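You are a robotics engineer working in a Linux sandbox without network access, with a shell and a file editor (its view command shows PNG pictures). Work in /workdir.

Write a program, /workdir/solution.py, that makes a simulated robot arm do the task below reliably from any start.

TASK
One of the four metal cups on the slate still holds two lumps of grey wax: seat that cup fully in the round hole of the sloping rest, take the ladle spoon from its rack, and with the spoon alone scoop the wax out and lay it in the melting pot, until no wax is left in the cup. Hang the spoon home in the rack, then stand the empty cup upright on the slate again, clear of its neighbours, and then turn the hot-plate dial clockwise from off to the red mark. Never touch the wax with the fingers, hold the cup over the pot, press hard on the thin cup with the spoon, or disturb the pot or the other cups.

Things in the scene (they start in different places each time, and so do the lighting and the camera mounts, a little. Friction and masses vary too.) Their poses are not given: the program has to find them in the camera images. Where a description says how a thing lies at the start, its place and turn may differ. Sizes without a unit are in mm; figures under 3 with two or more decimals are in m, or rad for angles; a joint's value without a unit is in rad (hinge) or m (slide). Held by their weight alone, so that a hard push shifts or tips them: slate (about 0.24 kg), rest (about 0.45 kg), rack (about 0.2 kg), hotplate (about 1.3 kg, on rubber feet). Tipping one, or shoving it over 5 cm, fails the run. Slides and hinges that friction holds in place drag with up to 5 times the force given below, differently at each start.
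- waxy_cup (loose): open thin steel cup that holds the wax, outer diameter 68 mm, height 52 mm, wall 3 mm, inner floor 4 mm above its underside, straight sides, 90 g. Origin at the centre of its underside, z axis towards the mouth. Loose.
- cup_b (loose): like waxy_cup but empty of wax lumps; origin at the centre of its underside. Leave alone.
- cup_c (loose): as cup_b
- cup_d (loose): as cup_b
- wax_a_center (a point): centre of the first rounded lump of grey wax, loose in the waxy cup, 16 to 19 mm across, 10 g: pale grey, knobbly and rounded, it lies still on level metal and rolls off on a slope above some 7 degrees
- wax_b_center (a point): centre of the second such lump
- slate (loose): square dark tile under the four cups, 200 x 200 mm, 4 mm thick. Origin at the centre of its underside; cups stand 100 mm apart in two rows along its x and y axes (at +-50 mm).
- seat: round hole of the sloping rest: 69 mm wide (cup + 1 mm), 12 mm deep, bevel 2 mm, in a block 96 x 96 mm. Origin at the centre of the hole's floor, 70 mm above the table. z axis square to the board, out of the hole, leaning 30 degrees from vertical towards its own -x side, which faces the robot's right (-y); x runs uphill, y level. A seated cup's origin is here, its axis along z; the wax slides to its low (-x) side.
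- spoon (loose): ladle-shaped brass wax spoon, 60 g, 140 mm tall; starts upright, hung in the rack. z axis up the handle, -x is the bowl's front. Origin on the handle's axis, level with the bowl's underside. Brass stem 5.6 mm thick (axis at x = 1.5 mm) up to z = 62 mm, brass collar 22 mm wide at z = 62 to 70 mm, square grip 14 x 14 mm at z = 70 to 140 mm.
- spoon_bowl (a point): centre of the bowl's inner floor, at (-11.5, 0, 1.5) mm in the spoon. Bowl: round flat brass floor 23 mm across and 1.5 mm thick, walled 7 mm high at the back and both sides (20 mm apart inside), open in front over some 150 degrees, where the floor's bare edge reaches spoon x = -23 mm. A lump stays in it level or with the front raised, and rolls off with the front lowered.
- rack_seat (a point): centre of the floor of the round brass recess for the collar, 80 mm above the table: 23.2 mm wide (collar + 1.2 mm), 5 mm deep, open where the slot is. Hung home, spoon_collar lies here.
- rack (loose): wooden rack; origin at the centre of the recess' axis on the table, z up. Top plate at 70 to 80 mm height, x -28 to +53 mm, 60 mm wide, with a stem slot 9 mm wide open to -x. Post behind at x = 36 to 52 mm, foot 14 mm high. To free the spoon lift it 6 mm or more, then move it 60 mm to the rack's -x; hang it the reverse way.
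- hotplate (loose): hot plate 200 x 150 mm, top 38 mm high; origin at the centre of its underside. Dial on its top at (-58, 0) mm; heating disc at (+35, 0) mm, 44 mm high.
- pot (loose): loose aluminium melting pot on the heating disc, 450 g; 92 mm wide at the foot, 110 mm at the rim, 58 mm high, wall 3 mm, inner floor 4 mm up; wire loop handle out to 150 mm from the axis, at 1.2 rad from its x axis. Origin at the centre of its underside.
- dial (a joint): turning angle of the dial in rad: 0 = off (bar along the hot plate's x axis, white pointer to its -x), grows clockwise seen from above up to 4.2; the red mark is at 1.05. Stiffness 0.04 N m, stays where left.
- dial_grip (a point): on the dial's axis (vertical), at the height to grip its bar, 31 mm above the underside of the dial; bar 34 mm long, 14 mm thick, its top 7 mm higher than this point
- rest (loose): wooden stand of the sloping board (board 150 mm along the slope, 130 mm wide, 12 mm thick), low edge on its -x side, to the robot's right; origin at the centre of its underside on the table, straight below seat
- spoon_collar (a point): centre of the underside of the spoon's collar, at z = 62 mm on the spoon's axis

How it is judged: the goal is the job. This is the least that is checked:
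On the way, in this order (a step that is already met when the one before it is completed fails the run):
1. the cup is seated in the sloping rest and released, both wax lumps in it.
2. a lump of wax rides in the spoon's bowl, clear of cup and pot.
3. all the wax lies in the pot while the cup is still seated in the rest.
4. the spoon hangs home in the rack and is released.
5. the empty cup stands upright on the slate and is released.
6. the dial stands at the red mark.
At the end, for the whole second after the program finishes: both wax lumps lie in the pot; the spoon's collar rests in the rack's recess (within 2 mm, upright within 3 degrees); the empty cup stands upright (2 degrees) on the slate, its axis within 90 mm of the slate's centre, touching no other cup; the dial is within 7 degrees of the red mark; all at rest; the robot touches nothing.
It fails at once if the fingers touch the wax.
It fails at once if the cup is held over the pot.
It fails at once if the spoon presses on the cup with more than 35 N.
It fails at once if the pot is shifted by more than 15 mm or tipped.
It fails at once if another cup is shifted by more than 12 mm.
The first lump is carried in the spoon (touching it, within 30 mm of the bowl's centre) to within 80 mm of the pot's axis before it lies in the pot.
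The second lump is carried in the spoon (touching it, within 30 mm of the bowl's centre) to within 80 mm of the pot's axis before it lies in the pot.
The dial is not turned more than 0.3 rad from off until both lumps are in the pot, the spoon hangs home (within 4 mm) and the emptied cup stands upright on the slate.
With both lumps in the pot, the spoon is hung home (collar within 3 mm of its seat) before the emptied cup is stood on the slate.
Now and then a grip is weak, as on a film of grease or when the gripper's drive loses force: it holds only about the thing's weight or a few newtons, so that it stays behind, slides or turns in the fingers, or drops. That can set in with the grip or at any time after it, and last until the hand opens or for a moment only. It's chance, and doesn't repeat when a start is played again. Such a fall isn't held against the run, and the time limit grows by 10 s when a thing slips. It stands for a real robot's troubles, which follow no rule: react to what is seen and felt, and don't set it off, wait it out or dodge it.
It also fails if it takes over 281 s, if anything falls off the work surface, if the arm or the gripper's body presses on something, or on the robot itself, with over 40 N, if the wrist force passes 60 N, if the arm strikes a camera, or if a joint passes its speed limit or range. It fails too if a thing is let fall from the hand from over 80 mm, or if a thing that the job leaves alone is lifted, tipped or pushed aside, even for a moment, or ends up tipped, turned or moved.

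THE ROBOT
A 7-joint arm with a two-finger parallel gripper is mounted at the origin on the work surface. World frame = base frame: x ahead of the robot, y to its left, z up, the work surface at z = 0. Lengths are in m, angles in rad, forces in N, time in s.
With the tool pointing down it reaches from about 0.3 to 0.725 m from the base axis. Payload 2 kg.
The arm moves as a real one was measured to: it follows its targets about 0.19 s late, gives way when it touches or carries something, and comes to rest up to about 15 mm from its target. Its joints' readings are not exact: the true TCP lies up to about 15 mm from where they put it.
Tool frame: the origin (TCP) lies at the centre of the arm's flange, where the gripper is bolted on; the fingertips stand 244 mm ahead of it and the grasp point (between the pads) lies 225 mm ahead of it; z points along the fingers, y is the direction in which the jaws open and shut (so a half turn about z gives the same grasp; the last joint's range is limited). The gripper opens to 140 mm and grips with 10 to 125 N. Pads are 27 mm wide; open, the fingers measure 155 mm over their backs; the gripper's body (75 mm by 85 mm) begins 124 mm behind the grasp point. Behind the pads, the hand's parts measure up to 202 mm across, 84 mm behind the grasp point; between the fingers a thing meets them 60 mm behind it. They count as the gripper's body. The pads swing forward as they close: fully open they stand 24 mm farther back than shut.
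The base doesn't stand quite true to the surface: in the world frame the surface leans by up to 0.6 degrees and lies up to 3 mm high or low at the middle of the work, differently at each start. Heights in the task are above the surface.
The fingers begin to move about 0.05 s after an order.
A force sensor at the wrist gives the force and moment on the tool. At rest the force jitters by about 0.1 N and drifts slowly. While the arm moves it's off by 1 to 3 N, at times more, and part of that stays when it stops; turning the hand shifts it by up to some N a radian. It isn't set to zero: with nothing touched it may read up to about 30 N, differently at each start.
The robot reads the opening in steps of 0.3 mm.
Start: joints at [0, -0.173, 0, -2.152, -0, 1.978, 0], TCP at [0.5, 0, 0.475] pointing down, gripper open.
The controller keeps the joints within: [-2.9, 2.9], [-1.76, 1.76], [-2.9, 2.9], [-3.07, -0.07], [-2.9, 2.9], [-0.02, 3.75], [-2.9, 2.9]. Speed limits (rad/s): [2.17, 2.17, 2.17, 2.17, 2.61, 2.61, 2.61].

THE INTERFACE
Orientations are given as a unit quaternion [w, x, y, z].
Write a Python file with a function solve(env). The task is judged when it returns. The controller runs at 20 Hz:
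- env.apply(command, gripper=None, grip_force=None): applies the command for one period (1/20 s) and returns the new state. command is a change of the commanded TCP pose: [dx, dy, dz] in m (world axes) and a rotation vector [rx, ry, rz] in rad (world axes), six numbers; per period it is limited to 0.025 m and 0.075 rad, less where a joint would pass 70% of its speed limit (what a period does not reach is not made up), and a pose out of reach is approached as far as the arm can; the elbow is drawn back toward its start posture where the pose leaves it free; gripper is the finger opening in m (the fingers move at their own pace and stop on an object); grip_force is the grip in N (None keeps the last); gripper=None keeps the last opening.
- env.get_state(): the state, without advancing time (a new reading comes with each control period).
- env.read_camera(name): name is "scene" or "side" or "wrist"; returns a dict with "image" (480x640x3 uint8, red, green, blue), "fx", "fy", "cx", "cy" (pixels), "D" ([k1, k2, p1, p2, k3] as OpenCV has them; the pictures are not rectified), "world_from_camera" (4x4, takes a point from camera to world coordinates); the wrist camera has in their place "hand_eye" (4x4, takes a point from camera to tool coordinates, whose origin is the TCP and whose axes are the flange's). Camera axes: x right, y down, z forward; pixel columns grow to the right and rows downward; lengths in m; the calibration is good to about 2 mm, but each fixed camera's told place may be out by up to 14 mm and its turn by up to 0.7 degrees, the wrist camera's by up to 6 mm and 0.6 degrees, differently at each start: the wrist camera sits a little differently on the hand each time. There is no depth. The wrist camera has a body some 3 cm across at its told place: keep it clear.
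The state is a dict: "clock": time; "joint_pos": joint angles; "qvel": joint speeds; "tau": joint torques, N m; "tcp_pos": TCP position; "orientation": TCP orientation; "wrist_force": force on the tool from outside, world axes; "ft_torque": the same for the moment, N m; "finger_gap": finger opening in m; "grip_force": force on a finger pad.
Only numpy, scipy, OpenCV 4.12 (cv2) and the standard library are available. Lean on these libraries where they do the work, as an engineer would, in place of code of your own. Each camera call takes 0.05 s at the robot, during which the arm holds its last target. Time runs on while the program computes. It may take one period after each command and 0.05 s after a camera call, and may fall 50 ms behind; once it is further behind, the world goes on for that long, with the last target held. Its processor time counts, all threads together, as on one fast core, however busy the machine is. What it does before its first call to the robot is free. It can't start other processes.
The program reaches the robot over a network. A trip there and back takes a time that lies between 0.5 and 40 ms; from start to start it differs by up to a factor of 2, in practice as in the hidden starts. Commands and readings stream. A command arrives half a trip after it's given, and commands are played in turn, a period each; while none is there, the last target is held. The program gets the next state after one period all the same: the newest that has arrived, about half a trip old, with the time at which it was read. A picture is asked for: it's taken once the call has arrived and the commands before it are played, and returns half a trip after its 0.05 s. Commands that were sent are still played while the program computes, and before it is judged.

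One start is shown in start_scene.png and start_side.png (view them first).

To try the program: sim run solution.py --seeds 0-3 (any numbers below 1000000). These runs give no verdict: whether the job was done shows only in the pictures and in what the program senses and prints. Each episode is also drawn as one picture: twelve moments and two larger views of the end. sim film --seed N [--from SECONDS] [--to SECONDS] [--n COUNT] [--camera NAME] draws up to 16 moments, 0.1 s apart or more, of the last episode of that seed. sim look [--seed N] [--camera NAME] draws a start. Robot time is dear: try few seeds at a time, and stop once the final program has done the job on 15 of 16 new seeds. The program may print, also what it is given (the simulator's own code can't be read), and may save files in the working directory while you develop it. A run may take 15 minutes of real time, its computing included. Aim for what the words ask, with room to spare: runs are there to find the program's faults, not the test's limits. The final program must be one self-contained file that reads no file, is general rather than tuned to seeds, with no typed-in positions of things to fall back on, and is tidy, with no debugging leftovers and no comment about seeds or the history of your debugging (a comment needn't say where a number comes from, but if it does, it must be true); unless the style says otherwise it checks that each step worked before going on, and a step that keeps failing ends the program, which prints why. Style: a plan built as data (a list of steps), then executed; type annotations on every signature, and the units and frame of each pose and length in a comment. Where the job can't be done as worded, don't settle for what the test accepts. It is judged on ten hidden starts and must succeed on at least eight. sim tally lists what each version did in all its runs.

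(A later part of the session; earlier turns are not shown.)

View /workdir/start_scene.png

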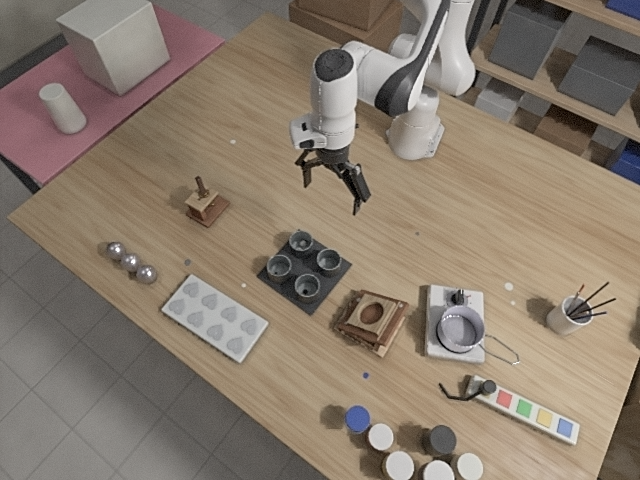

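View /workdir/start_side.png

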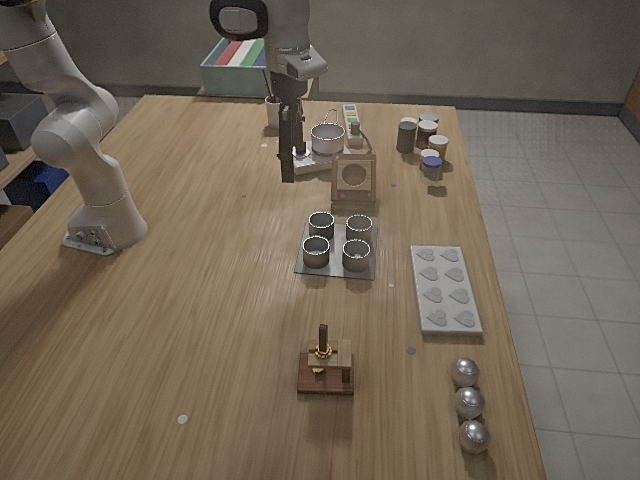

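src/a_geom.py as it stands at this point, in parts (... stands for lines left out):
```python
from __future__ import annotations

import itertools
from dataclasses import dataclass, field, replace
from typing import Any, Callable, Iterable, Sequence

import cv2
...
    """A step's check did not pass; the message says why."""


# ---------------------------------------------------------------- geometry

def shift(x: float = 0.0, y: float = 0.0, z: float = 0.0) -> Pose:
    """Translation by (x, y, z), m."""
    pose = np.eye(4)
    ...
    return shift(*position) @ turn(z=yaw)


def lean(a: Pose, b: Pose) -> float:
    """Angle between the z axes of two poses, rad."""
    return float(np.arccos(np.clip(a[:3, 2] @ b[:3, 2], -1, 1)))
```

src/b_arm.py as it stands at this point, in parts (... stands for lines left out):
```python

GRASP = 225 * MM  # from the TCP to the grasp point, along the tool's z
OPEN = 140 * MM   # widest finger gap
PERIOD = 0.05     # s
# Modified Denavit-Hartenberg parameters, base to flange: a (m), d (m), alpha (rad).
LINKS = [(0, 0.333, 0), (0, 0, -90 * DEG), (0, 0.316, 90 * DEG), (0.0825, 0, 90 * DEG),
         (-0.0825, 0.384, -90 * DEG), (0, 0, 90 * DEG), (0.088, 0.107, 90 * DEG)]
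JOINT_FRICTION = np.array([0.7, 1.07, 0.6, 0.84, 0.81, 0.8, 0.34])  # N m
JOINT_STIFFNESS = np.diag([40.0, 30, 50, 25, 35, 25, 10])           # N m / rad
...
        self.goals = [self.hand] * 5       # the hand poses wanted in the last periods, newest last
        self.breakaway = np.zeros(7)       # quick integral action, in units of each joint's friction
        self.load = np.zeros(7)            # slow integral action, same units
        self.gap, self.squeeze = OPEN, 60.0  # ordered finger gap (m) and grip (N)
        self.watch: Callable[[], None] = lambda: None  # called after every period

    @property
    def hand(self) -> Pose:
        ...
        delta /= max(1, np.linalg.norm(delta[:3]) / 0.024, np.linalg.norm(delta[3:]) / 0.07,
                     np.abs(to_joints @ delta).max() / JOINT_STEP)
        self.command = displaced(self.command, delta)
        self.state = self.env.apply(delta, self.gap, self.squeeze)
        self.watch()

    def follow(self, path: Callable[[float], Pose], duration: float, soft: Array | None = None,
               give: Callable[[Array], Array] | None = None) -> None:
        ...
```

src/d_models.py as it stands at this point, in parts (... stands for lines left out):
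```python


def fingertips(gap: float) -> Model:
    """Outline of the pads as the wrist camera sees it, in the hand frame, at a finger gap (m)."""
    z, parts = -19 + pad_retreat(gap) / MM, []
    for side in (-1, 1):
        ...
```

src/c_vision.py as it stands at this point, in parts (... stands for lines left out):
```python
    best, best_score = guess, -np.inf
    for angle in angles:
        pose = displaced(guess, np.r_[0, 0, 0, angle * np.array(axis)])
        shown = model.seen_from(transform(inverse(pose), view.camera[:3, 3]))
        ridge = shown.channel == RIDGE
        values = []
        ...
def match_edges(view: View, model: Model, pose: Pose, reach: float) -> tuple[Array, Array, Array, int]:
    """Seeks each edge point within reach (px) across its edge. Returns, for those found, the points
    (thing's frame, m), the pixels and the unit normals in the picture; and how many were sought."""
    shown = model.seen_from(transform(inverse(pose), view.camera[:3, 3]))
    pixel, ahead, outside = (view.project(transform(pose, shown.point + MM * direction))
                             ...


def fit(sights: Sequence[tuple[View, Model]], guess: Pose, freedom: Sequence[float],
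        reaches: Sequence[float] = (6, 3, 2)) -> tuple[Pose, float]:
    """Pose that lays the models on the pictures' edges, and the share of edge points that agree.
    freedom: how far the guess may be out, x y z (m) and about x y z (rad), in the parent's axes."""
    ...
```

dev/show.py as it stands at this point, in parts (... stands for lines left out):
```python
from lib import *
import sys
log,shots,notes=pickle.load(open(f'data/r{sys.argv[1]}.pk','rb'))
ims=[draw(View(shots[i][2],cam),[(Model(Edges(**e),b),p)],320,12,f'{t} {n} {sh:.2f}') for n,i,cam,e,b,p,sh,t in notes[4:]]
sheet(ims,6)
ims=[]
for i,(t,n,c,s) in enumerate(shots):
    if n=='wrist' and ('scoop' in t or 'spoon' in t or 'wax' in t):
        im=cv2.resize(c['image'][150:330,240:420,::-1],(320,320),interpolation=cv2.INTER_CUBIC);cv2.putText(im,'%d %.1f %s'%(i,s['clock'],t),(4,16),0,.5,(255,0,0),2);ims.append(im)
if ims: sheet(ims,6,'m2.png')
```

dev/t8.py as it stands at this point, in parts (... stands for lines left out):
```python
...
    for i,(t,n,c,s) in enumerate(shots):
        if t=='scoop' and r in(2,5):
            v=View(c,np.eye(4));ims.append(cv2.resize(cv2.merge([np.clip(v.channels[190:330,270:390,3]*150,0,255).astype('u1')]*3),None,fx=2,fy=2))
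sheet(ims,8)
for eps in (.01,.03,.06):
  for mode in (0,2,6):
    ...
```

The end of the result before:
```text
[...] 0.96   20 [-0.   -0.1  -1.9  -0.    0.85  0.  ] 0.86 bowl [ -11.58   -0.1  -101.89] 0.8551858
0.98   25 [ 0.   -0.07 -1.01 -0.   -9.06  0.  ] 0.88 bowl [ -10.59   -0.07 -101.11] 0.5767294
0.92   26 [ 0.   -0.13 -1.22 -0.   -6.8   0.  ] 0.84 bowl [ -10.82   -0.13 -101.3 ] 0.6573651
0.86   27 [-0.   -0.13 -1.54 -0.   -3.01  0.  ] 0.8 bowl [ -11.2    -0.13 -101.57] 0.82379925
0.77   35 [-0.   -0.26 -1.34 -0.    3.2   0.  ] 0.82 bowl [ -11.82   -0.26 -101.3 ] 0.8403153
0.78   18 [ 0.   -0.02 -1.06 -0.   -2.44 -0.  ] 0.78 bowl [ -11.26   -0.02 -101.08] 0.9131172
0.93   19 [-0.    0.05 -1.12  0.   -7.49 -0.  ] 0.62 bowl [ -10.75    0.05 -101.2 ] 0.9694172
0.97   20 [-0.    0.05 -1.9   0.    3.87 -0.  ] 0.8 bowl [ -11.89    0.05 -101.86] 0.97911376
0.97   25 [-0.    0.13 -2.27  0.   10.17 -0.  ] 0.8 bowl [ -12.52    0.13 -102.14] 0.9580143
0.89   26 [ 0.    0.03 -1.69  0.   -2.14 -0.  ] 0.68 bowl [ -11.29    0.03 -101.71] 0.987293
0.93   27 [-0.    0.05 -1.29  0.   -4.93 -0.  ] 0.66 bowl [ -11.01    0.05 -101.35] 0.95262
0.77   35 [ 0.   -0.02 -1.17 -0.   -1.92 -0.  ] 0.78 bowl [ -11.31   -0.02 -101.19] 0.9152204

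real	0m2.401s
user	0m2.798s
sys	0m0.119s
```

```bash
cd /workdir; python3 - <<'E'
def sub(f,*pairs):
    t=open(f).read()
    for a,b in zip(pairs[::2],pairs[1::2]):
        assert a in t,a
        t=t.replace(a,b)
    open(f,'w').write(t)
sub('src/a_geom.py','from __future__','''"""Scoops two lumps of wax from a cup into the melting pot, tidies up and switches the hot plate on.

The scene camera finds the stands roughly; the wrist camera then fits edge models to them from close
by. Contacts are made by feel. The job is the list PLAN at the end of the file.

Units: m, rad, N, s, unless a comment says mm. The world frame is the robot's base frame.
"""
from __future__''','dataclass, field, replace\n','dataclass, replace\nfrom functools import partial\n',
'''

# ---------------------------------------------------------------- geometry''','''

class Slipped(StepFailed):
    """The thing in the hand is held too weakly, has moved in the fingers or is gone."""


def require(condition: bool, why: str) -> None:
    if not condition:
        raise StepFailed(why)


# ---------------------------------------------------------------- geometry''','''def lean(a: Pose, b: Pose) -> float:
    """Angle between the z axes of two poses, rad."""
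    return float(np.arccos(np.clip(a[:3, 2] @ b[:3, 2], -1, 1)))
''','''def place_in(frame: Pose, pose: Pose) -> Array:
    """Origin of a pose in another frame, m."""
    return (inverse(frame) @ pose)[:3, 3]
''')
sub('src/b_arm.py','''        self.gap, self.squeeze = OPEN, 60.0  # ordered finger gap (m) and grip (N)
        self.watch: Callable[[], None] = lambda: None  # called after every period
''','''        self.gap = OPEN                    # ordered finger gap, m
        self.held = 0.0                    # width of the thing in the hand, m; 0 for none
        self.weak = False                  # the present grip has been felt to lose force
        self.wary = False                  # a weak grip interrupts the motion
''','''        self.state = self.env.apply(delta, self.gap, self.squeeze)
        self.watch()
''','''        self.state = self.env.apply(delta, self.gap, FULL_GRIP if self.weak else GRIP)
        if self.held:
            self.feel_grip()

    def feel_grip(self) -> None:
        if self.state["finger_gap"] < self.held - 9 * MM:
            self.held = 0.0
            raise Slipped("the fingers have lost their load")
        self.weak |= self.state["grip_force"] < 0.4 * GRIP
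        if self.weak and self.wary:
            raise Slipped("the grip has lost its force")
''','PERIOD = 0.05     # s\n','''PERIOD = 0.05     # s
GRIP, FULL_GRIP = 60.0, 125.0  # N
ANY_WAY = np.eye(3)            # as soft directions: all of them
''')
t=open('src/b_arm.py').read()
t=t[:t.index('    def grasp')]+'''    def fingers(self, gap: float) -> float:
        """Orders a finger gap (m); returns the gap at which the fingers stop."""
        self.gap, gaps = gap, []
        while len(gaps) < 6 or (np.ptp(gaps[-4:]) > 0.4 * MM and len(gaps) < 60):
            self.step(self.goal, ANY_WAY)
            gaps.append(self.state["finger_gap"])
        return gaps[-1]

    def grasp(self, width: float) -> None:
        """Closes on a thing of a width (m); slowly, because the pads push forward as they close."""
        for self.gap in np.arange(width + 8 * MM, width - 8 * MM, -1.2 * MM):
            self.step(self.goal, ANY_WAY)
        gap = self.fingers(max(width - 14 * MM, 0.0))
        require(-6 * MM < gap - width < 3 * MM, f"the fingers closed to {gap / MM:.0f} mm, not {width / MM:.0f} mm")
        self.relax()
        self.held, self.wary = width, True

    def release(self, gap: float) -> None:
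        """Lets go, opening to a gap (m)."""
        self.held, self.weak, self.wary = 0.0, False, False
        self.relax()
        self.fingers(gap)

'''
open('src/b_arm.py','w').write(t)
E
cat > src/d_models.py <<'E'

# ---------------------------------------------------------------- how the things look
# All in mm, each in the thing's own frame. Blur moves an edge some 0.5 mm towards its dark side, which
# the close-range models allow for.

CUP_SPOTS = [(x, y) for x in (-50, 50) for y in (-50, 50)]  # in the slate's frame
SLATE_OUTLINE = Model(rectangle(-100, 100, 100, 4, LIGHT, 1, skirt=4))
SLATE = Model(sum((circle((x, y, 56), 32.5, RIDGE, 1, 24) for x, y in CUP_SPOTS), SLATE_OUTLINE.edges),
              [((x - 32, y - 32, 4), (x + 32, y + 32, 50)) for x, y in CUP_SPOTS])
CUP = Model(circle((0, 0, 52), 32.5, RIDGE, 1, 72))
STRAY_CUP = Model(CUP.edges[::2] + circle((0, 0, 52), 34, BRASS, 1, 18))

REST = Model(rectangle(-75, 75, 65, 0, RED, -1, skirt=12) + rectangle(-48, 48, 48, 12, RED, 1, skirt=12)
             + circle((0, 0, 10), 34.5, RED, 1, 60, skirt=10, hole=True))  # from afar, in the seat's frame
BLOCK = rectangle(-48.4, 48.4, 48.4, 12, LIGHT, -1)
BOARD_AND_BLOCK = rectangle(-75.5, 73.4, 64.5, 0, RED, -1) + BLOCK[:12] + BLOCK[24:]  # a batten hides the uphill edge
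EMPTY_SEAT = Model(BOARD_AND_BLOCK + circle((0, 0, 10), 33.8, LIGHT, -1, 48, hole=True, arc=(70, 290)))
FILLED_SEAT = Model(BOARD_AND_BLOCK + CUP.edges[::2], [((-30, -30, 13), (30, 30, 51))])

RACK_FOOT = Model(rectangle(-49, 62, 44.5, 14, RED, -1, skirt=14), [((-28, -30, 70), (53, 30, 80))])
PLATE = rectangle(-28.3, 53, 30.3, 80, LIGHT, -1)
RACK = Model(RACK_FOOT.edges + PLATE[:7] + PLATE[29:41] + PLATE[43:], RACK_FOOT.boxes)  # plate against foot only
HUNG_HANDLE = Model(rectangle(-6.8, 6.8, 6.8, 158, LIGHT, 1, 10)[:30])  # its top, in the rack's frame
RACK_WITH_SPOON = Model(RACK.edges + HUNG_HANDLE.edges, [*RACK.boxes, ((-6, -6, 88), (6, 6, 157))])

BOWL = Model(circle((0, 0, 1), 11.5, BRASS, -1, 40, arc=(50, 310)))  # about the centre of its underside
# The spoon between the fingers, about the point of its axis where it is gripped.
HELD_HANDLE = Model(line((7, -6, 40), (7, 6, 40), (1, 0, 0), LIGHT, 1))
HELD_SPOON = Model(HELD_HANDLE.edges + circle((-11.5, 0, -99), 11.5, BRASS, -1, 30, arc=(50, 310))
                   + circle((0, 0, -38), 11, BRASS, -1, 4, arc=(140, 160))
                   + circle((0, 0, -38), 11, BRASS, -1, 4, arc=(200, 220)))

HOTPLATE = Model(rectangle(-98, 98, 73, 38, RED, 1, skirt=12), [((-10, -45, 44), (80, 45, 102))])
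POINTER = Model(rectangle(-14.3, -0.7, 1.7, 38, LIGHT, -1, 8))  # about the centre of the dial's underside


def fingertips(gap: float) -> Model:
    """Outline of the pads as the wrist camera sees it, in the hand frame, at a finger gap (m)."""
    half = gap / MM / 2
    z, parts = 81 - np.sqrt(100 ** 2 - (half - 5) ** 2), []  # the pads swing back on 100 mm links
    for side in (-1, 1):
        inner, outer = side * (half + 0.6), side * (half + 7)
        parts += [line((-13.5, inner, z), (-13.5, outer, z), (0, 0, -1), LIGHT, 1, 10),
                  line((-13.5, inner, z), (5, inner, z), (0, 0, -1), LIGHT, 1),
                  line((-13.5, outer, z), (-13.5, outer, z + 40), (0, side, 0), LIGHT, 1)]
    return Model(sum(parts[1:], parts[0]))


def find_lumps(view: View, cup: Pose, sloping: bool) -> list[tuple[Array, float]]:
    """The two places in a cup that look most like a pale ball, best first: centre (cup frame, m) and
    score (0 to 1). In a sloping cup only the low half is searched."""
    axis = span(36 * MM, 0.5 * MM)
    plane = np.stack(np.broadcast_arrays(axis[:, None], axis, 12.5 * MM), -1)
    light = np.log(view.sample(view.project(transform(cup, plane)))[..., LIGHT] + 0.05)
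    eye = place_in(cup, view.camera)
    at_mouth = plane + (eye - plane) * (52 * MM - plane[..., 2:]) / (eye[2] - plane[..., 2:])
    slope = np.stack(np.gradient(light, 0.5), -1) * (np.linalg.norm(at_mouth[..., :2], axis=-1) < 29 * MM)[..., None]
    slope = (slope / (np.linalg.norm(slope, axis=-1, keepdims=True) + 0.06)).astype(np.float32)

    around = np.stack(np.broadcast_arrays(span(12, 0.5)[:, None], span(12, 0.5)), -1)  # mm
    distance = np.linalg.norm(around, axis=-1) + 1e-9
    outward = around / distance[..., None]
    sectors = []
    for angle in np.arange(6) * 60 * DEG:
        weight = np.exp(-0.5 * ((distance - 7.5) / 1.2) ** 2) * np.maximum(outward @ [np.cos(angle), np.sin(angle)], 0) ** 2
        sectors.append(sum(cv2.filter2D(slope[..., k], -1, -outward[..., k] * weight / weight.sum()) for k in range(2)))
    score = np.sort(sectors, 0)[:3].mean(0)  # a ball darkens towards its edge all the way round
    score[np.linalg.norm(plane[..., :2], axis=-1) > 24.5 * MM] = -1
    if sloping:
        score[plane[..., 0] > 0] = -1
    lumps = []
    for _ in range(2):
        best = np.unravel_index(score.argmax(), score.shape)
        lumps.append((plane[best], float(score[best])))
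        score[np.linalg.norm(plane - plane[best], axis=-1) < 14 * MM] = -1
    return lumps


def bowl_is_covered(view: View, bowl: Pose) -> bool:
    """Whether something grey hides the brass of the spoon's bowl."""
    points = grid((-5 * MM, -2 * MM, MM), span(3 * MM, 3 * MM), [8 * MM])
    return bool(np.median(view.sample(view.project(transform(bowl, points))[None])[..., BRASS]) < 0.4)

E
cat > src/e_job.py <<'E'

# ---------------------------------------------------------------- the job

CUP_GRIP = shift(z=39 * MM)        # hand in the cup's frame
SPOON_GRIP = shift(z=100 * MM)     # hand in the spoon's frame
DIAL_GRIP = shift(z=41 * MM)       # hand in the dial's frame
SPOON_HOME = shift(z=18 * MM)      # spoon in the rack's frame
BOWL_CENTRE = shift(x=-11.5 * MM)  # centre of the bowl's underside in the spoon's frame
DIAL = shift(-58 * MM, 0, 38 * MM)  # in the hot plate's frame
POT = shift(35 * MM, 0, 44 * MM)    # in the hot plate's frame
# Spoon waypoints in the frame of the hung spoon: collar clear of the recess; stem clear of the slot; and a
# place beside the rack where the spoon in the fingers shows against the table.
LIFTED, SLOT_MOUTH, BESIDE_RACK = shift(z=13 * MM), shift(-65 * MM, 0, 13 * MM), shift(-90 * MM, -70 * MM, 75 * MM)
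CUP_GAP, SPOON_GAP = 92 * MM, 80 * MM  # finger gaps for coming and going
HAND_HEIGHT, SPOON_HEIGHT = 0.21, 0.265  # world z of the hand, m, that clears everything: empty, with the spoon
BOWL_REACH = 19.5 * MM  # of the bowl's centre from the cup's axis, when its edge meets the wall
FLOOR = 4.6 * MM        # z of the bowl's centre in the cup's frame, when its dipped lip lies on the floor
DIP = turn(y=-3 * DEG)  # of the bowl, front down, while it slides on the floor
CARRY = 15 * DEG        # front raised, so that a lump rolls to the back of the bowl
RED_MARK = 1.05         # rad, clockwise
# How far a guess may be out in a fit: x, y, z (m) and about them (rad).
FREE = (0.01, 0.01, 0.01, 0.02, 0.02, 0.1)
STANDING = (0.01, 0.01, 0.004, 0.015, 0.015, 0.1)
SLIDING = (0.01, 0.01, 1e-4, 1e-4, 1e-4, 0.1)
SHIFTED = (0.005, 0.005, 0.005, 1e-4, 1e-4, 1e-4)


def locate(view: View, model: Model, guess: Pose, reach: float, name: str,
           freedom: Sequence[float] = FREE, agree: float = 0.45) -> Pose:
    """A thing's pose from a guess that may be out by reach (m). Fails if under a share agree of its edges fit."""
    if reach > 20 * MM:
        offsets = grid(span(reach, 4 * MM), span(reach, 4 * MM), span(8 * MM, 8 * MM))
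        guess, reach = search(view, model, guess, offsets, span(12 * DEG, 4 * DEG), 4 * MM)[0], 4 * MM
    offsets = grid(span(reach, MM), span(reach, MM), span(4 * MM * (freedom[2] > MM), 4 * MM)) @ guess[:3, :3].T
    pose, share = fit([(view, model)], search(view, model, guess, offsets, [0], 2.5 * MM)[0], freedom)
    require(share > agree, f"cannot make out the {name} ({share:.0%} of its edges seen)")
    return pose


@dataclass(frozen=True)
class Hanging:
    """What was measured when the spoon was taken from its place, for putting it back."""
    hand: Pose   # hand holding the hung spoon, world
    rack: Pose   # rack as seen with the spoon lifted, world
    spoon: Pose  # gripped point of the spoon as seen beside the rack, hand frame


class Job:
    """What is known of the scene, and the steps of the job. Poses are in the world frame as the joints read
    it, m. Those readings are not true, so each thing is measured again from close to where it is handled."""

    def __init__(self, env: Any) -> None:
        self.env, self.arm = env, Arm(env)
        self.mount = np.eye(4)  # correction of the wrist camera's told place, hand frame
        self.slate = self.hotplate = self.seat = self.rack = np.eye(4)
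        self.cup = np.eye(4)    # the waxy cup where it was last seen
        self.spot = np.eye(4)   # its place on the slate
        self.stand = np.eye(4)  # where it last stood upright
        self.grip = np.eye(4)   # hand in the frame of the thing it holds
        self.hanging: Hanging | None = None
        self.handle_home: Array | None = None  # handle's top as it hung at the start, rack frame, m
        self.slipped = False    # the last failure was a slip
        self.delivered = 0      # lumps laid in the pot

    # ---- looking and getting about

    def look(self) -> View:
        shot = self.env.read_camera("wrist")
        self.arm.state = self.env.get_state()
        return View(shot, self.arm.hand @ self.mount @ TOOL_TO_HAND @ shot["hand_eye"])

    def look_at_hand(self) -> View:
        """A wrist view for finding things in the hand frame."""
        shot = self.env.read_camera("wrist")
        return View(shot, self.mount @ TOOL_TO_HAND @ shot["hand_eye"])

    def look_from(self, hand: Pose, speed: float = 0.2, height: float = 0.0) -> View:
        """A wrist view from a hand pose, reached at a speed (m/s) and no less than a height (m, world z)."""
        self.travel(hand, height, speed)
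        self.arm.settle(2 * MM, 1.0)
        return self.look()

    def travel(self, hand: Pose, height: float, speed: float = 0.2) -> None:
        """To a hand pose at a speed (m/s), going across at no less than a height (m, world z)."""
        if np.linalg.norm((hand - self.arm.goal)[:2, 3]) > 20 * MM:
            for end in (self.arm.goal, hand):
                if end[2, 3] < height - 5 * MM:
                    self.arm.move(shift(z=height - end[2, 3]) @ end, speed)
        self.arm.move(hand, speed)

    @property
    def load(self) -> Pose:
        """The thing in the hand."""
        return self.arm.hand @ inverse(self.grip)

    # ---- finding things

    def survey(self) -> None:
        """Finds the four stands roughly, anywhere within reach, in the scene camera's picture."""
        shot = self.env.read_camera("scene")
        view = View(shot, shot["world_from_camera"])
        places = grid(np.arange(0.28, 0.78, 0.012), span(0.6, 0.012), [0])
        places = places[np.linalg.norm(places, axis=1) < 0.78]
        sloping = upright((0, 0, 70 * MM), 90 * DEG) @ turn(y=-30 * DEG)
        found = []
        for name, model, stance in (("slate", SLATE_OUTLINE, np.eye(4)), ("hot plate", HOTPLATE, np.eye(4)),
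                                    ("rest", REST, sloping), ("rack", RACK_FOOT, np.eye(4))):
            pose, _ = search(view, Model(model.edges[::2]), stance, places, span(40 * DEG, 10 * DEG), 10 * MM)
            pose, score = search(view, model, pose, grid(span(15 * MM, 3 * MM), span(15 * MM, 3 * MM), [0]),
                                 span(12 * DEG, 3 * DEG), 5 * MM)
            require(score > 0.3, f"the scene camera does not show the {name}")
            places = places[np.linalg.norm(places[:, :2] - pose[:2, 3], axis=1) > 0.16]
            found.append(pose)
        self.slate, self.hotplate, self.seat, self.rack = found

    def calibrate(self) -> None:
        """Finds where the wrist camera sits from the fingertips, seen against bare table near the base."""
        things = np.array([pose[:2, 3] for pose in (self.slate, self.hotplate, self.seat, self.rack)])
        bearing = max(span(30 * DEG, 10 * DEG),
                      key=lambda b: np.linalg.norm(things - 0.3 * np.array([np.cos(b), np.sin(b)]), axis=1).min())
        self.arm.move(turn(z=bearing) @ shift(0.33, 0, HAND_HEIGHT) @ turn(y=25 * DEG))
        sights, self.mount = [], np.eye(4)
        for gap in (100 * MM, OPEN):
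            pads = fingertips(self.arm.fingers(gap))
            sights.append((self.look_at_hand(), pads))
        offsets = grid(span(9 * MM, MM), span(9 * MM, MM), span(8 * MM, 2 * MM))
        guess, _ = search(*sights[0], np.eye(4), offsets, [0], 2 * MM)
        pose, share = fit(sights, guess, (5 * MM, 5 * MM, 5 * MM, 1e-5, 1e-5, 0.005))
        require(share > 0.6, "cannot make out the fingertips")
        self.mount = inverse(pose)

    def find_hotplate(self) -> None:
        view = self.look_from(self.hotplate @ shift(0.05, 0, HAND_HEIGHT))
        self.hotplate = locate(view, HOTPLATE, self.hotplate, 64 * MM, "hot plate")

    def find_seat(self) -> None:
        view = self.look_from(self.seat @ shift(0.03, 0, 0.15))
        self.seat = locate(view, EMPTY_SEAT, self.seat, 64 * MM, "seat", agree=0.55)
        view = self.look_from(self.seat @ CUP_GRIP @ shift(z=14 * MM), 0.12)
        self.seat = locate(view, EMPTY_SEAT, self.seat, 5 * MM, "seat")
        self.arm.move(self.seat @ shift(z=0.13))

    def find_waxy_cup(self) -> None:
        yaw = heading(self.seat)
        view = self.look_from(upright(self.slate[:3, 3], yaw) @ shift(0.07, 0, 0.18))
        self.slate = locate(view, SLATE, self.slate, 64 * MM, "slate")
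        spots = [self.slate @ upright((x * MM, y * MM, 4 * MM), yaw - heading(self.slate)) for x, y in CUP_SPOTS]
        scores = [sum(score for _, score in find_lumps(view, spot, False)) for spot in spots]
        require(max(scores) > sorted(scores)[-2] + 0.1, "no cup clearly holds the wax")
        self.cup = self.spot = self.stand = spots[int(np.argmax(scores))]

    # ---- the cup

    def take_cup(self) -> None:
        """Grips the cup from outside and eases it 16 mm along its axis, checking that it comes."""
        arm = self.arm
        arm.gap = CUP_GAP
        view = self.look_from(self.cup @ CUP_GRIP @ shift(z=45 * MM), 0.15)
        self.cup = locate(view, CUP, self.cup, 12 * MM, "cup", SHIFTED)
        arm.move(self.cup @ CUP_GRIP, 0.06)
        arm.settle(patience=1.2)
        self.grip = CUP_GRIP
        arm.grasp(68 * MM)
        self.cup = locate(self.look(), CUP, self.cup, 4 * MM, "cup", SHIFTED, 0.35)
        self.grip = inverse(self.cup) @ arm.hand
        arm.move(arm.goal @ shift(z=16 * MM), 0.03)
        self.check_cup()

    def check_cup(self) -> None:
        """Measures the cup in the fingers again."""
        try:
            cup = locate(self.look_at_hand(), CUP, inverse(self.grip), 4 * MM, "cup", SHIFTED, 0.35)
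        except StepFailed as failure:
            raise Slipped("the cup is not where it was in the fingers") from failure
        if np.linalg.norm(place_in(inverse(self.grip), cup)) > 5 * MM:
            raise Slipped("the cup has moved in the fingers")
        self.grip = inverse(cup)

    def press_cup_in(self, start: Pose, depth: float) -> bool:
        """Feels the cup down into the hole from a pose, by at most depth (m). Returns whether it is home."""
        arm, axis = self.arm, self.seat[:3, 2]
        arm.move(start @ self.grip, 0.03)
        arm.settle(patience=1.2)
        zero = arm.pause(0.2)
        if arm.press(-depth * axis, 2, zero):
            arm.press(-16 * MM * axis, 6, zero, soft=self.seat[:3, :2].T)
        arm.relax()
        return bool(place_in(self.seat, self.load)[2] < 4 * MM)

    def cup_is_seated(self) -> bool:
        """Looks at the rest from where the hand is, and updates the poses of seat and cup."""
        view = self.look()
        self.seat = locate(view, FILLED_SEAT, self.seat, 8 * MM, "rest", agree=0.35)
        self.cup = locate(view, CUP, self.seat, 12 * MM, "cup", SHIFTED)
        off = place_in(self.seat, self.cup)
        return bool(np.linalg.norm(off[:2]) < 2.5 * MM and off[2] < 3 * MM)

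    def seat_cup(self) -> None:
        arm = self.arm
        if np.linalg.norm(place_in(self.seat, self.cup)) > 6 * MM:
            self.take_cup()
            self.lift_cup()
            arm.move(self.seat @ shift(-10 * MM, 0, 50 * MM) @ self.grip, 0.14, 0.4)
            arm.move(self.seat @ shift(z=17 * MM) @ self.grip, 0.05)
            self.check_cup()
            tries = ((0, 0), (-3, 0), (3, 0), (0, 3), (0, -3))  # mm, across the hole
            require(any(self.press_cup_in(self.seat @ shift(x * MM, y * MM, 17 * MM), 23 * MM) for x, y in tries),
                    "the cup does not go into the hole")
            arm.pause(0.2)
            arm.release(CUP_GAP)
        else:
            self.look_from(self.seat @ CUP_GRIP @ shift(z=45 * MM), 0.12)
        require(self.cup_is_seated(), "the cup is not fully seated")
        arm.move(self.seat @ shift(z=0.1), 0.1)
        view = self.look_from(self.seat @ shift(0.07, 0, 0.13))
        self.seat = self.cup = locate(view, FILLED_SEAT, self.seat, 6 * MM, "seated cup")
        require(find_lumps(view, self.cup, True)[1][1] > 0.17, "the seated cup does not hold two lumps")

    def lift_cup(self) -> None:
        """Raises the cup clear of the rest, or of the other cups."""
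        off = place_in(self.seat, self.load)
        if np.linalg.norm(off[:2]) < 50 * MM and off[2] < 45 * MM:
            self.arm.move(self.arm.goal @ shift(z=50 * MM - off[2]), 0.08)
        elif self.load[2, 3] < self.spot[2, 3] + 70 * MM:
            self.arm.move(shift(z=self.spot[2, 3] + 75 * MM - self.load[2, 3]) @ self.arm.goal, 0.1)

    def lower_cup(self, place: Pose, margin: float) -> None:
        """Stands the cup at a place, feeling for the ground over the last margin (m), and lets go."""
        arm = self.arm
        if np.linalg.norm(place_in(place, self.load)[:2]) > 15 * MM:
            self.lift_cup()
            arm.move(place @ shift(z=65 * MM + margin) @ self.grip, 0.16, 0.5)
        if place_in(place, self.load)[2] > margin:
            arm.move(place @ shift(z=margin) @ self.grip, 0.08)
        zero = arm.pause(0.5)
        arm.press(-(place_in(place, self.load)[2] + 8 * MM) * place[:3, 2], 3, zero, 0.015)
        arm.release(CUP_GAP)
        self.cup = place

    def stand_cup(self) -> None:
        if np.linalg.norm(place_in(self.spot, self.cup)) > 12 * MM:
            self.arm.gap = CUP_GAP
            self.travel(self.cup @ shift(z=0.15), HAND_HEIGHT)
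            self.take_cup()
            self.lower_cup(self.spot, 12 * MM)
            self.arm.move(self.arm.goal @ shift(z=0.06), 0.1)
        view = self.look_from(self.spot @ shift(0.04, 0, 0.15))
        self.cup = locate(view, CUP, self.spot, 16 * MM, "cup on the slate", SHIFTED, 0.6)
        require(np.linalg.norm(place_in(self.spot, self.cup)) < 12 * MM, "the cup does not stand in its place")

    def recover_cup(self) -> None:
        """Puts the cup down at the nearest safe place if it is still in the fingers, and finds it again."""
        arm = self.arm
        arm.wary = False
        arm.relax()
        if arm.gap < 70 * MM:
            self.cup = self.load
        if arm.held:
            off = place_in(self.seat, self.cup)
            if np.linalg.norm(off[:2]) < 8 * MM and off[2] < 25 * MM:
                arm.press(-(off[2] + 3 * MM) * self.seat[:3, 2], 5, arm.pause(0.2), 0.02, self.seat[:3, :2].T)
            else:
                nearest = min((self.spot, self.stand), key=lambda place: np.linalg.norm(place_in(place, self.cup)))
                self.lower_cup(nearest, 30 * MM)
        arm.release(CUP_GAP)
        arm.move(arm.goal @ shift(z=0.06), 0.1)
        arm.gap = OPEN
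        ground = shift(*(self.cup - self.spot)[:2, 3]) @ self.spot
        view = self.look_from(ground @ shift(0.05, 0, HAND_HEIGHT))
        around = grid(span(0.16, 2.5 * MM), span(0.16, 2.5 * MM), [0])
        for x, y in CUP_SPOTS:
            other = transform(self.slate, (x * MM, y * MM, 4 * MM))
            if np.linalg.norm(other - self.spot[:3, 3]) > 50 * MM:
                around = around[np.linalg.norm(ground[:3, 3] + around - other, axis=1) > 50 * MM]
        on_rest = grid(span(30 * MM, 2 * MM), span(30 * MM, 2 * MM), (0, 6 * MM, 12 * MM)) @ self.seat[:3, :3].T
        (standing, level_score), (sloping, slope_score) = (
            search(view, STRAY_CUP, guess, offsets, [0], 3 * MM) for guess, offsets in ((ground, around), (self.seat, on_rest)))
        self.cup = locate(view, CUP, standing if level_score > slope_score else sloping, 3 * MM, "cup", SHIFTED, 0.5)
        if level_score > slope_score:
            self.stand = self.cup

    # ---- the spoon

    def sight_hung_spoon(self) -> float:
        """Looks at the spoon in the rack from just above it; returns how far its top is from home (m)."""
        view = self.look_from(self.rack @ SPOON_HOME @ SPOON_GRIP @ shift(z=25 * MM), 0.1)
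        self.rack = locate(view, RACK_WITH_SPOON, self.rack, 4 * MM, "rack", STANDING)
        rack = locate(view, RACK, self.rack, 2 * MM, "rack", SLIDING)
        top = place_in(rack, locate(view, HUNG_HANDLE, rack, 8 * MM, "spoon in the rack", SLIDING))
        if self.handle_home is None:
            self.handle_home = top
        return float(np.linalg.norm(top - self.handle_home))

    def sight_held_spoon(self) -> Pose:
        """The gripped point of the spoon in the hand frame, given that it can slide along and turn in the pads."""
        view = self.look_at_hand()
        offsets = grid([0], [0], np.arange(-45, 15) * MM)
        guess, _ = search(view, HELD_SPOON, np.eye(4), offsets, span(30 * DEG, 0.75 * DEG), 1.5 * MM, (0, 1, 0))
        return fit([(view, HELD_SPOON)], guess, (1e-5, 0.5 * MM, 5 * MM, 1e-5, 0.05, 1e-5), (3, 2))[0]

    def handle_height(self) -> float:
        """How far up in the fingers the spoon's handle sits, m."""
        offsets = grid([0], [0], span(20 * MM, 0.5 * MM))
        return float(search(self.look_at_hand(), HELD_HANDLE, np.eye(4), offsets, [0], MM)[0][2, 3])

    def take_spoon(self) -> None:
        arm = self.arm
        arm.gap = OPEN
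        view = self.look_from(self.rack @ shift(0.02, 0, 0.22), height=HAND_HEIGHT)
        self.rack = locate(view, RACK_WITH_SPOON, self.rack, 64 * MM, "rack", STANDING)
        arm.gap = SPOON_GAP
        view = self.look_from(self.rack @ SPOON_HOME @ SPOON_GRIP @ shift(z=80 * MM), 0.1)
        self.rack = locate(view, RACK_WITH_SPOON, self.rack, 6 * MM, "rack", STANDING)
        at_home = self.sight_hung_spoon() < 2 * MM
        arm.gap = 30 * MM
        arm.move(self.rack @ SPOON_HOME @ SPOON_GRIP, 0.05)
        arm.settle(patience=1.5)
        self.grip = SPOON_GRIP
        arm.grasp(14 * MM)
        hand, height = arm.hand, self.handle_height()
        self.grip = inverse(self.rack @ SPOON_HOME) @ hand
        arm.move(hand @ LIFTED, 0.02)
        arm.settle(patience=1.0)
        if self.handle_height() < height - 5 * MM:
            raise Slipped("the spoon stays behind in the rack")
        rack = locate(self.look(), RACK, self.rack, 3 * MM, "rack", SLIDING, 0.3)
        arm.move(hand @ SLOT_MOUTH, 0.05)
        arm.move(hand @ BESIDE_RACK, 0.15)
        spoon = self.sight_held_spoon()
        if at_home:
            self.hanging = Hanging(hand, rack, spoon if self.unmoved(spoon) else np.eye(4))
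        self.check_spoon(spoon)

    @staticmethod
    def unmoved(spoon: Pose) -> bool:
        """Whether a sighting of the spoon in the hand frame agrees with how it was gripped."""
        return bool(abs(spoon[2, 3]) < 9 * MM and abs(spoon[0, 2]) < 2.5 * DEG)

    def check_spoon(self, spoon: Pose) -> None:
        if not self.unmoved(spoon):
            raise Slipped("the spoon has moved in the fingers")

    def seat_collar(self, hung: Pose) -> None:
        """Lowers the collar into the recess; if it lands on the rim, circles under light pressure until it drops.
        hung is the hand pose at which the spoon should be home."""
        arm, up = self.arm, hung[:3, 2]
        zero = arm.pause(0.2)
        require(arm.press(-22 * MM * up, 1.5, zero, 0.009), "the collar does not meet the rack")
        landed = depth = place_in(hung, arm.hand)[2]
        for t in np.arange(0, 10, PERIOD):
            if place_in(hung, arm.hand)[2] < max(2.5 * MM, landed - 2.5 * MM):
                break
            depth += np.clip((arm.state["wrist_force"] - zero) @ up - 2, -2, 2) * 0.003 * PERIOD
            radius, angle = 1.1 * MM * np.sqrt(t), 11 * np.sqrt(t)
            arm.step(hung @ shift(radius * np.cos(angle), radius * np.sin(angle), depth), up[None])
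        arm.relax()
        arm.press(-8 * MM * up, 2.5, zero, 0.009, ANY_WAY)

    def hang_spoon(self) -> None:
        arm = self.arm
        if not arm.held:
            self.take_spoon()
        arm.wary = False
        known = self.hanging or Hanging(self.rack @ SPOON_HOME @ self.grip, self.rack, np.eye(4))
        self.travel(known.hand @ BESIDE_RACK, SPOON_HEIGHT if self.load[1, 3] > known.hand[1, 3] + 0.05 else 0)
        regrip = known.spoon @ inverse(self.sight_held_spoon())
        self.grip = inverse(self.rack @ SPOON_HOME) @ known.hand @ regrip
        arm.move(known.hand @ SLOT_MOUTH @ regrip, 0.12)
        arm.settle(patience=1.0)
        arm.move(known.hand @ LIFTED @ regrip, 0.04)
        arm.settle(0.5 * MM, 1.5)
        moved = locate(self.look(), RACK, known.rack, 3 * MM, "rack", SLIDING, 0.2) @ inverse(known.rack)
        hung = moved @ known.hand @ regrip
        arm.move(shift(*(11 * MM * known.hand[:3, 2])) @ hung, 0.02)
        self.seat_collar(upright(hung[:3, 3], heading(known.hand)) if False else hung)
        self.leave_spoon()

    def leave_spoon(self) -> None:
        self.arm.release(SPOON_GAP)
        off = self.sight_hung_spoon()
        self.arm.move(self.arm.goal @ shift(z=60 * MM), 0.12)
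        require(off < 2 * MM, f"the spoon hangs {off / MM:.1f} mm from home")

    def free_spoon(self) -> None:
        """Gets the spoon out of the cup, or lets it go if it is lost or still over its recess."""
        arm = self.arm
        arm.wary = False
        arm.relax()
        in_cup, in_rack = place_in(self.cup, self.bowl), place_in(self.rack @ SPOON_HOME, self.load)
        if not arm.held:
            arm.release(SPOON_GAP)
            arm.move(arm.goal @ shift(z=60 * MM), 0.1)
        elif np.linalg.norm(in_cup[:2]) < 35 * MM and in_cup[2] < 70 * MM:
            arm.move(shift(*(self.cup[:3, :3] @ (-0.2 * in_cup * (1, 1, 0)))) @ arm.goal, 0.02)
            arm.move(shift(*((85 * MM - in_cup[2]) * self.cup[:3, 2])) @ arm.goal, 0.07)
        elif np.linalg.norm(in_rack[:2]) < 45 * MM and in_rack[2] < 30 * MM:
            home = self.rack @ SPOON_HOME @ self.grip
            arm.move(shift(z=in_rack[2]) @ home, 0.04)
            arm.press(-(in_rack[2] + MM) * self.rack[:3, 2], 2.5, arm.pause(0.2))
            arm.release(SPOON_GAP)
            arm.move(arm.goal @ shift(z=85 * MM), 0.1)

    def recover_spoon(self) -> None:
        """Leaves the spoon in the rack, to be gripped afresh, unless it is well held."""
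        self.free_spoon()
        if self.arm.held and (self.slipped or self.arm.weak):
            self.hang_spoon()

    def hold_spoon(self) -> None:
        if not self.arm.held:
            self.take_spoon()

    # ---- the wax

    @property
    def bowl(self) -> Pose:
        return self.load @ BOWL_CENTRE

    def bowl_at(self, bowl: Pose) -> Pose:
        """Hand pose that puts the centre of the bowl's underside at a pose."""
        return bowl @ inverse(BOWL_CENTRE) @ self.grip

    def look_into_cup(self) -> list[tuple[Array, float]]:
        """Looks down the seated cup's axis, past the spoon; returns what find_lumps does."""
        view = self.look_from(self.bowl_at(self.cup @ shift(45 * MM, 0, 80 * MM)), height=SPOON_HEIGHT)
        self.seat = self.cup = locate(view, FILLED_SEAT, self.cup, 10 * MM, "seated cup")
        return find_lumps(view, self.cup, True)

    def touch_floor(self, x: float, y: float) -> Array:
        """Sets the bowl on the cup's floor at (x, y), cup frame, m, and corrects the grip by where it is then
        seen. Returns the wrist force without contact (N, world)."""
        arm = self.arm
        arm.move(self.bowl_at(self.cup @ shift(x, y, 70 * MM) @ DIP), 0.1)
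        arm.move(self.bowl_at(self.cup @ shift(x, y, 18 * MM) @ DIP), 0.06)
        arm.settle(MM, 1.0)
        zero = arm.pause(0.2)
        require(arm.press(-26 * MM * self.cup[:3, 2], 1.8, zero, 0.01), "the spoon does not meet the cup's floor")
        arm.relax()
        arm.pause(0.2)
        view = self.look()
        self.seat = self.cup = locate(view, FILLED_SEAT, self.cup, 3 * MM, "seated cup", agree=0.4)
        sunk = place_in(self.cup, self.bowl)[2] - FLOOR
        require(abs(sunk) < 9 * MM, "the spoon has come down on something other than the floor")
        bowl = locate(view, BOWL, shift(*(-sunk * self.cup[:3, 2])) @ self.bowl, 5 * MM, "spoon's bowl", SHIFTED)
        eye, seen = place_in(self.cup, view.camera), place_in(self.cup, bowl)
        onto_floor = (eye - seen) * (FLOOR - seen[2]) / (eye[2] - seen[2])
        self.grip = BOWL_CENTRE @ inverse(shift(*(self.cup[:3, :3] @ onto_floor)) @ bowl) @ arm.hand
        return zero

    def slide_under(self, start: Array, end: Array, zero: Array) -> None:
        """Slides the bowl over the floor from start to end (x, y; cup frame, m), pushing the lump against the
        wall until it mounts the lip. zero is the wrist force without contact (N, world)."""
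        arm, cup = self.arm, self.cup
        normal, way = cup[:3, 2:3].T, (end - start) / np.linalg.norm(end - start)
        arm.move(self.bowl_at(cup @ shift(*start, FLOOR - 1.6 * MM) @ DIP), 0.02, soft=normal)
        arm.press(cup[:3, :2] @ (end - start + MM * way), 4, zero, soft=normal)
        pushing = arm.goal
        for t in np.arange(0, 2, PERIOD):  # a lump that wedges is worked loose sideways
            if (end - place_in(cup, self.bowl)[:2]) @ way < 2 * MM:
                break
            arm.step(pushing @ shift(y=2.5 * MM * np.sin(2 * np.pi * t)), normal)
        else:
            raise StepFailed("the lump does not mount the spoon")
        arm.relax()

    def raise_lump(self, end: Array) -> None:
        """From the wall at end (x, y; cup frame, m), runs the lip up just clear of the wall, which keeps the lump
        on the bowl while the front is raised; then leaves the cup."""
        def path(u: float) -> Pose:
            knots = (0, 0.08, 0.58, 0.8, 1)
            pitch = np.interp(u, knots, (-3 * DEG, 0, 30 * DEG, 38 * DEG, 30 * DEG + CARRY))
            lip_height = np.interp(u, knots, (4, 6, 22, 34, 45)) * MM
            clearance = np.interp(u, knots, (0.5, 1, 2.2, 3, 3)) * MM
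            y = end[1] * (1 - 0.6 * u)
            lip = shift(clearance - np.sqrt(BOWL_REACH ** 2 - y ** 2), y, lip_height) @ BOWL_CENTRE
            return self.bowl_at(self.cup @ lip @ turn(y=pitch) @ inverse(BOWL_CENTRE))

        self.arm.move(path(0), 0.02)
        self.arm.follow(path, 5.5)
        self.arm.move(self.bowl_at(self.cup @ shift(-8 * MM, 0, 75 * MM) @ turn(y=30 * DEG + CARRY)), 0.04)

    def scoop(self) -> None:
        """Gets one lump onto the spoon and out of the cup."""
        self.arm.wary = True
        lumps = self.look_into_cup()
        self.check_spoon(self.sight_held_spoon())
        require(lumps[0][1] > 0.17, "no wax is to be seen in the cup")
        if self.delivered == 0 and lumps[1][1] > 0.17:
            # Of a pair, the lower lump is taken, straight downhill so that the bowl's side parts the two.
            y = np.clip(1.1 * min(lumps, key=lambda lump: abs(lump[0][1]))[0][1], -10 * MM, 10 * MM)
            start = np.array([6 * MM, y])
        else:
            # A single lump is pushed squarely against the wall, or it would roll aside.
            y = np.clip(0.8 * lumps[0][0][1], -10 * MM, 10 * MM)
            start = np.array([6 * MM, -0.3 * y])
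        end = np.array([-np.sqrt(BOWL_REACH ** 2 - y ** 2), y])
        self.slide_under(start, end, self.touch_floor(start[0] + MM, start[1]))
        self.arm.wary = False  # a lump on the spoon is delivered before the grip is seen to
        self.raise_lump(end)
        require(bowl_is_covered(self.look(), self.bowl), "the spoon came up empty")

    def lay_in_pot(self) -> None:
        """Carries the lump over, lowers the bowl into the pot and dips its front."""
        arm = self.arm
        pot = upright((self.hotplate @ POT)[:3, 3], heading(self.cup)) @ shift(x=5 * MM)
        above, low = pot @ shift(z=0.11), pot @ shift(z=(17 if self.delivered == 0 else 31) * MM)
        arm.move(shift(z=max(0.0, above[2, 3] - self.bowl[2, 3])) @ arm.goal, 0.06)
        arm.move(self.bowl_at(above @ turn(y=CARRY)), 0.11)
        require(bowl_is_covered(self.look(), self.bowl), "the lump was lost on the way to the pot")
        arm.move(self.bowl_at(low @ turn(y=CARRY)), 0.07)
        pitch = CARRY
        for target in (-25 * DEG, -40 * DEG):
            arm.follow(lambda u: self.bowl_at(low @ turn(y=pitch + u * (target - pitch))), 1.7)
            arm.pause(0.5)
            pitch, emptied = target, not bowl_is_covered(self.look(), self.bowl)
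            if emptied:
                self.delivered += 1
                break
        arm.move(self.bowl_at(above @ turn(y=pitch)), 0.1)
        require(emptied, "the lump does not leave the spoon")

    def transfer(self, count: int) -> None:
        """Brings the number of lumps in the pot to count."""
        if self.delivered < count:
            self.hold_spoon()
            self.scoop()
            self.lay_in_pot()

    def confirm_empty(self) -> None:
        require(self.look_into_cup()[0][1] < 0.3, "there is still wax in the cup")

    # ---- the dial

    def sight_dial(self) -> tuple[Pose, float]:
        """The dial's pose, x along its bar, and its angle (rad, clockwise from off), seen from above."""
        self.arm.gap = OPEN
        view = self.look_from(self.hotplate @ DIAL @ shift(0.06, 0, 0.12), height=0.15)
        self.hotplate = locate(view, HOTPLATE, self.hotplate, 10 * MM, "hot plate")
        offsets = grid(span(4 * MM, 0.5 * MM), span(4 * MM, 0.5 * MM), [0])
        guess, _ = search(view, POINTER, self.hotplate @ DIAL, offsets, -np.arange(-10, 100, 3) * DEG, MM)
        dial = locate(view, POINTER, guess, 0, "dial", SLIDING)
        return dial, -heading(inverse(self.hotplate) @ dial)

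    def turn_dial(self) -> None:
        arm = self.arm
        self.travel(self.hotplate @ DIAL @ shift(0.06, 0, HAND_HEIGHT - 0.04), HAND_HEIGHT)
        dial, angle = self.sight_dial()
        arm.gap = 50 * MM
        dial = locate(self.look_from(dial @ DIAL_GRIP @ shift(z=34 * MM), 0.12), POINTER, dial, 4 * MM, "dial",
                      (0.004, 0.004, 1e-4, 1e-4, 1e-4, 1e-4))
        arm.move(dial @ DIAL_GRIP, 0.05)
        arm.settle(MM, 1.2)
        zero = arm.pause(0.2)
        arm.grasp(14 * MM)
        arm.wary = False
        start = arm.goal
        arm.follow(lambda u: start @ turn(z=(angle - RED_MARK) * u), 3, ANY_WAY,
                   lambda force: 0.003 * (force - zero - np.clip(force - zero, -2, 2)))
        arm.pause(0.6, ANY_WAY)
        self.leave_dial()
        angle = self.sight_dial()[1]
        require(abs(angle - RED_MARK) < 4 * DEG, f"the dial stands at {angle:.2f} rad")

    def leave_dial(self) -> None:
        self.arm.release(40 * MM)
        self.arm.move(self.arm.goal @ shift(z=70 * MM), 0.1)


@dataclass(frozen=True)
class Step:
    name: str
    action: Callable[[Job], None]                 # raises StepFailed if its check does not pass
    tries: int = 2
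    recover: Callable[[Job], None] | None = None  # run before each further try


PLAN = [
    Step("survey the table", Job.survey),
    Step("calibrate the wrist camera", Job.calibrate),
    Step("find the hot plate", Job.find_hotplate),
    Step("find the seat", Job.find_seat),
    Step("find the waxy cup", Job.find_waxy_cup),
    Step("seat the cup in the rest", Job.seat_cup, 4, Job.recover_cup),
    Step("take the spoon", Job.hold_spoon, 4, Job.recover_spoon),
    Step("move the first lump to the pot", partial(Job.transfer, count=1), 5, Job.recover_spoon),
    Step("move the second lump to the pot", partial(Job.transfer, count=2), 5, Job.recover_spoon),
    Step("see that the cup is empty", Job.confirm_empty),
    Step("hang the spoon in the rack", Job.hang_spoon, 3, Job.free_spoon),
    Step("stand the cup on the slate", Job.stand_cup, 4, Job.recover_cup),
    Step("turn the dial to the red mark", Job.turn_dial, 3, Job.leave_dial),
]


def run(step: Step, job: Job) -> bool:
    """Tries a step until it works or its tries are used up; returns whether it worked."""
    for attempt in range(step.tries):
        try:
            if attempt and step.recover:
                step.recover(job)
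            step.action(job)
            return True
        except StepFailed as failure:
            job.slipped = isinstance(failure, Slipped)
            print(f"{job.arm.state['clock']:.1f} s: {step.name}: {failure}")
    return False


def solve(env: Any) -> None:
    job = Job(env)
    for step in PLAN:
        if not run(step, job):
            print(f"Stopping: could not {step.name} in {step.tries} tries.")
            return
    print(f"Done after {job.arm.state['clock']:.0f} s.")
E
python3 - <<'E'
t=open('/workdir/src/e_job.py').read()
t=t.replace('''        arm.move(shift(*(11 * MM * known.hand[:3, 2])) @ hung, 0.02)
        self.seat_collar(upright(hung[:3, 3], heading(known.hand)) if False else hung)
''','''        arm.move(shift(z=11 * MM) @ hung, 0.02)
        self.seat_collar(hung)
''').replace('''        arm, up = self.arm, hung[:3, 2]
''','''        arm, up = self.arm, np.array([0.0, 0, 1])
''').replace("place_in(hung, arm.hand)[2]","(arm.hand - hung)[2, 3]").replace("arm.step(hung @ shift(radius * np.cos(angle), radius * np.sin(angle), depth), up[None])","arm.step(shift(radius * np.cos(angle), radius * np.sin(angle), depth) @ hung, up[None])")
open('/workdir/src/e_job.py','w').write(t)
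t=open('/workdir/src/c_vision.py').read()
t=t.replace('= (6, 3, 2))','= (4, 3, 2))').replace("transform(inverse(pose), view.camera[:3, 3])","place_in(pose, view.camera)")
open('/workdir/src/c_vision.py','w').write(t)
t=open('/workdir/dev/hooks.py').read()
t=t[:t.index('def note')]+'''
def _t(): return '%.1f'%_E.arm.state['clock']
def _say(*a): _E.text.append(' '.join(map(str,(_t(),)+a)))
_Env.text=[]
_fit=fit;_loc=locate;_nm=['?']
def fit(s,g,*a,**k):
    p,sh=_fit(s,g,*a,**k);v,m=s[-1];n=[k for k,x in globals().items() if x is m];n=n[0] if n else 'fingers'
    _E.notes.append((n,len(_E.shots)-1,v.camera,m.edges.__dict__,m.boxes,p,sh,_t()));_say(n,p[:3,3]*1e3,'yaw %.1f pitch %.1f share %.2f'%(heading(p)/DEG,p[0,2]/DEG,sh));return p,sh
_fl=find_lumps
def find_lumps(*a):
    r=_fl(*a);_say('lumps',*['%s %.2f'%(c[:2]*1e3,s) for c,s in r]);return r
_run=run
def run(step,job):
    _E.tag=step.name;_say('STEP',step.name);r=_run(step,job)
    if step is PLAN[-1] or not r: _E.notes.append(_E.text)
    return r
def _wrap(cls,name,f=lambda s,r:r):
    o=getattr(cls,name)
    def g(s,*a,**k): r=o(s,*a,**k);_say(name,f(s,r));return r
    setattr(cls,name,g)
_wrap(Job,'sight_hung_spoon',lambda s,r:round(r*1e3,2));_wrap(Job,'handle_height',lambda s,r:r*1e3);_wrap(Job,'sight_dial',lambda s,r:round(r[1]/DEG,1))
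_wrap(Job,'cup_is_seated',lambda s,r:place_in(s.seat,s.cup)*1e3);_wrap(Job,'press_cup_in',lambda s,r:place_in(s.seat,s.load)*1e3)
_wrap(Job,'touch_floor',lambda s,r:s.grip[:3,3]*1e3);_wrap(Job,'slide_under',lambda s,r:place_in(s.cup,s.bowl)*1e3);_wrap(Job,'seat_collar',lambda s,r:place_in(s.hanging.hand,s.arm.hand)*1e3 if s.hanging else 0)
'''
open('/workdir/dev/hooks.py','w').write(t)
t=open('/workdir/dev/show.py').read()
t=t.replace('notes[4:]]','[x for x in notes if isinstance(x,tuple)]]').replace('320,12','240,12').replace('sheet(ims,6)','sheet(ims,8)').replace("'scoop' in t or 'spoon' in t or 'wax' in t","'lump' in t").replace('(320,320)','(240,240)').replace("sheet(ims,6,","sheet(ims,8,")
open('/workdir/dev/show.py','w').write(t)
open('/workdir/dev/txt.py','w').write('''import pickle,sys,re
for r in sys.argv[2:]:
    n=pickle.load(open(f'/workdir/data/r{r}.pk','rb'))[2][-1];print('==',r);print('\\n'.join(l for l in n if re.search(sys.argv[1],l)))
''')
E
dev/go.sh 6-7; python3 dev/txt.py . 6 7;python3 dev/ev.py 6 7
```

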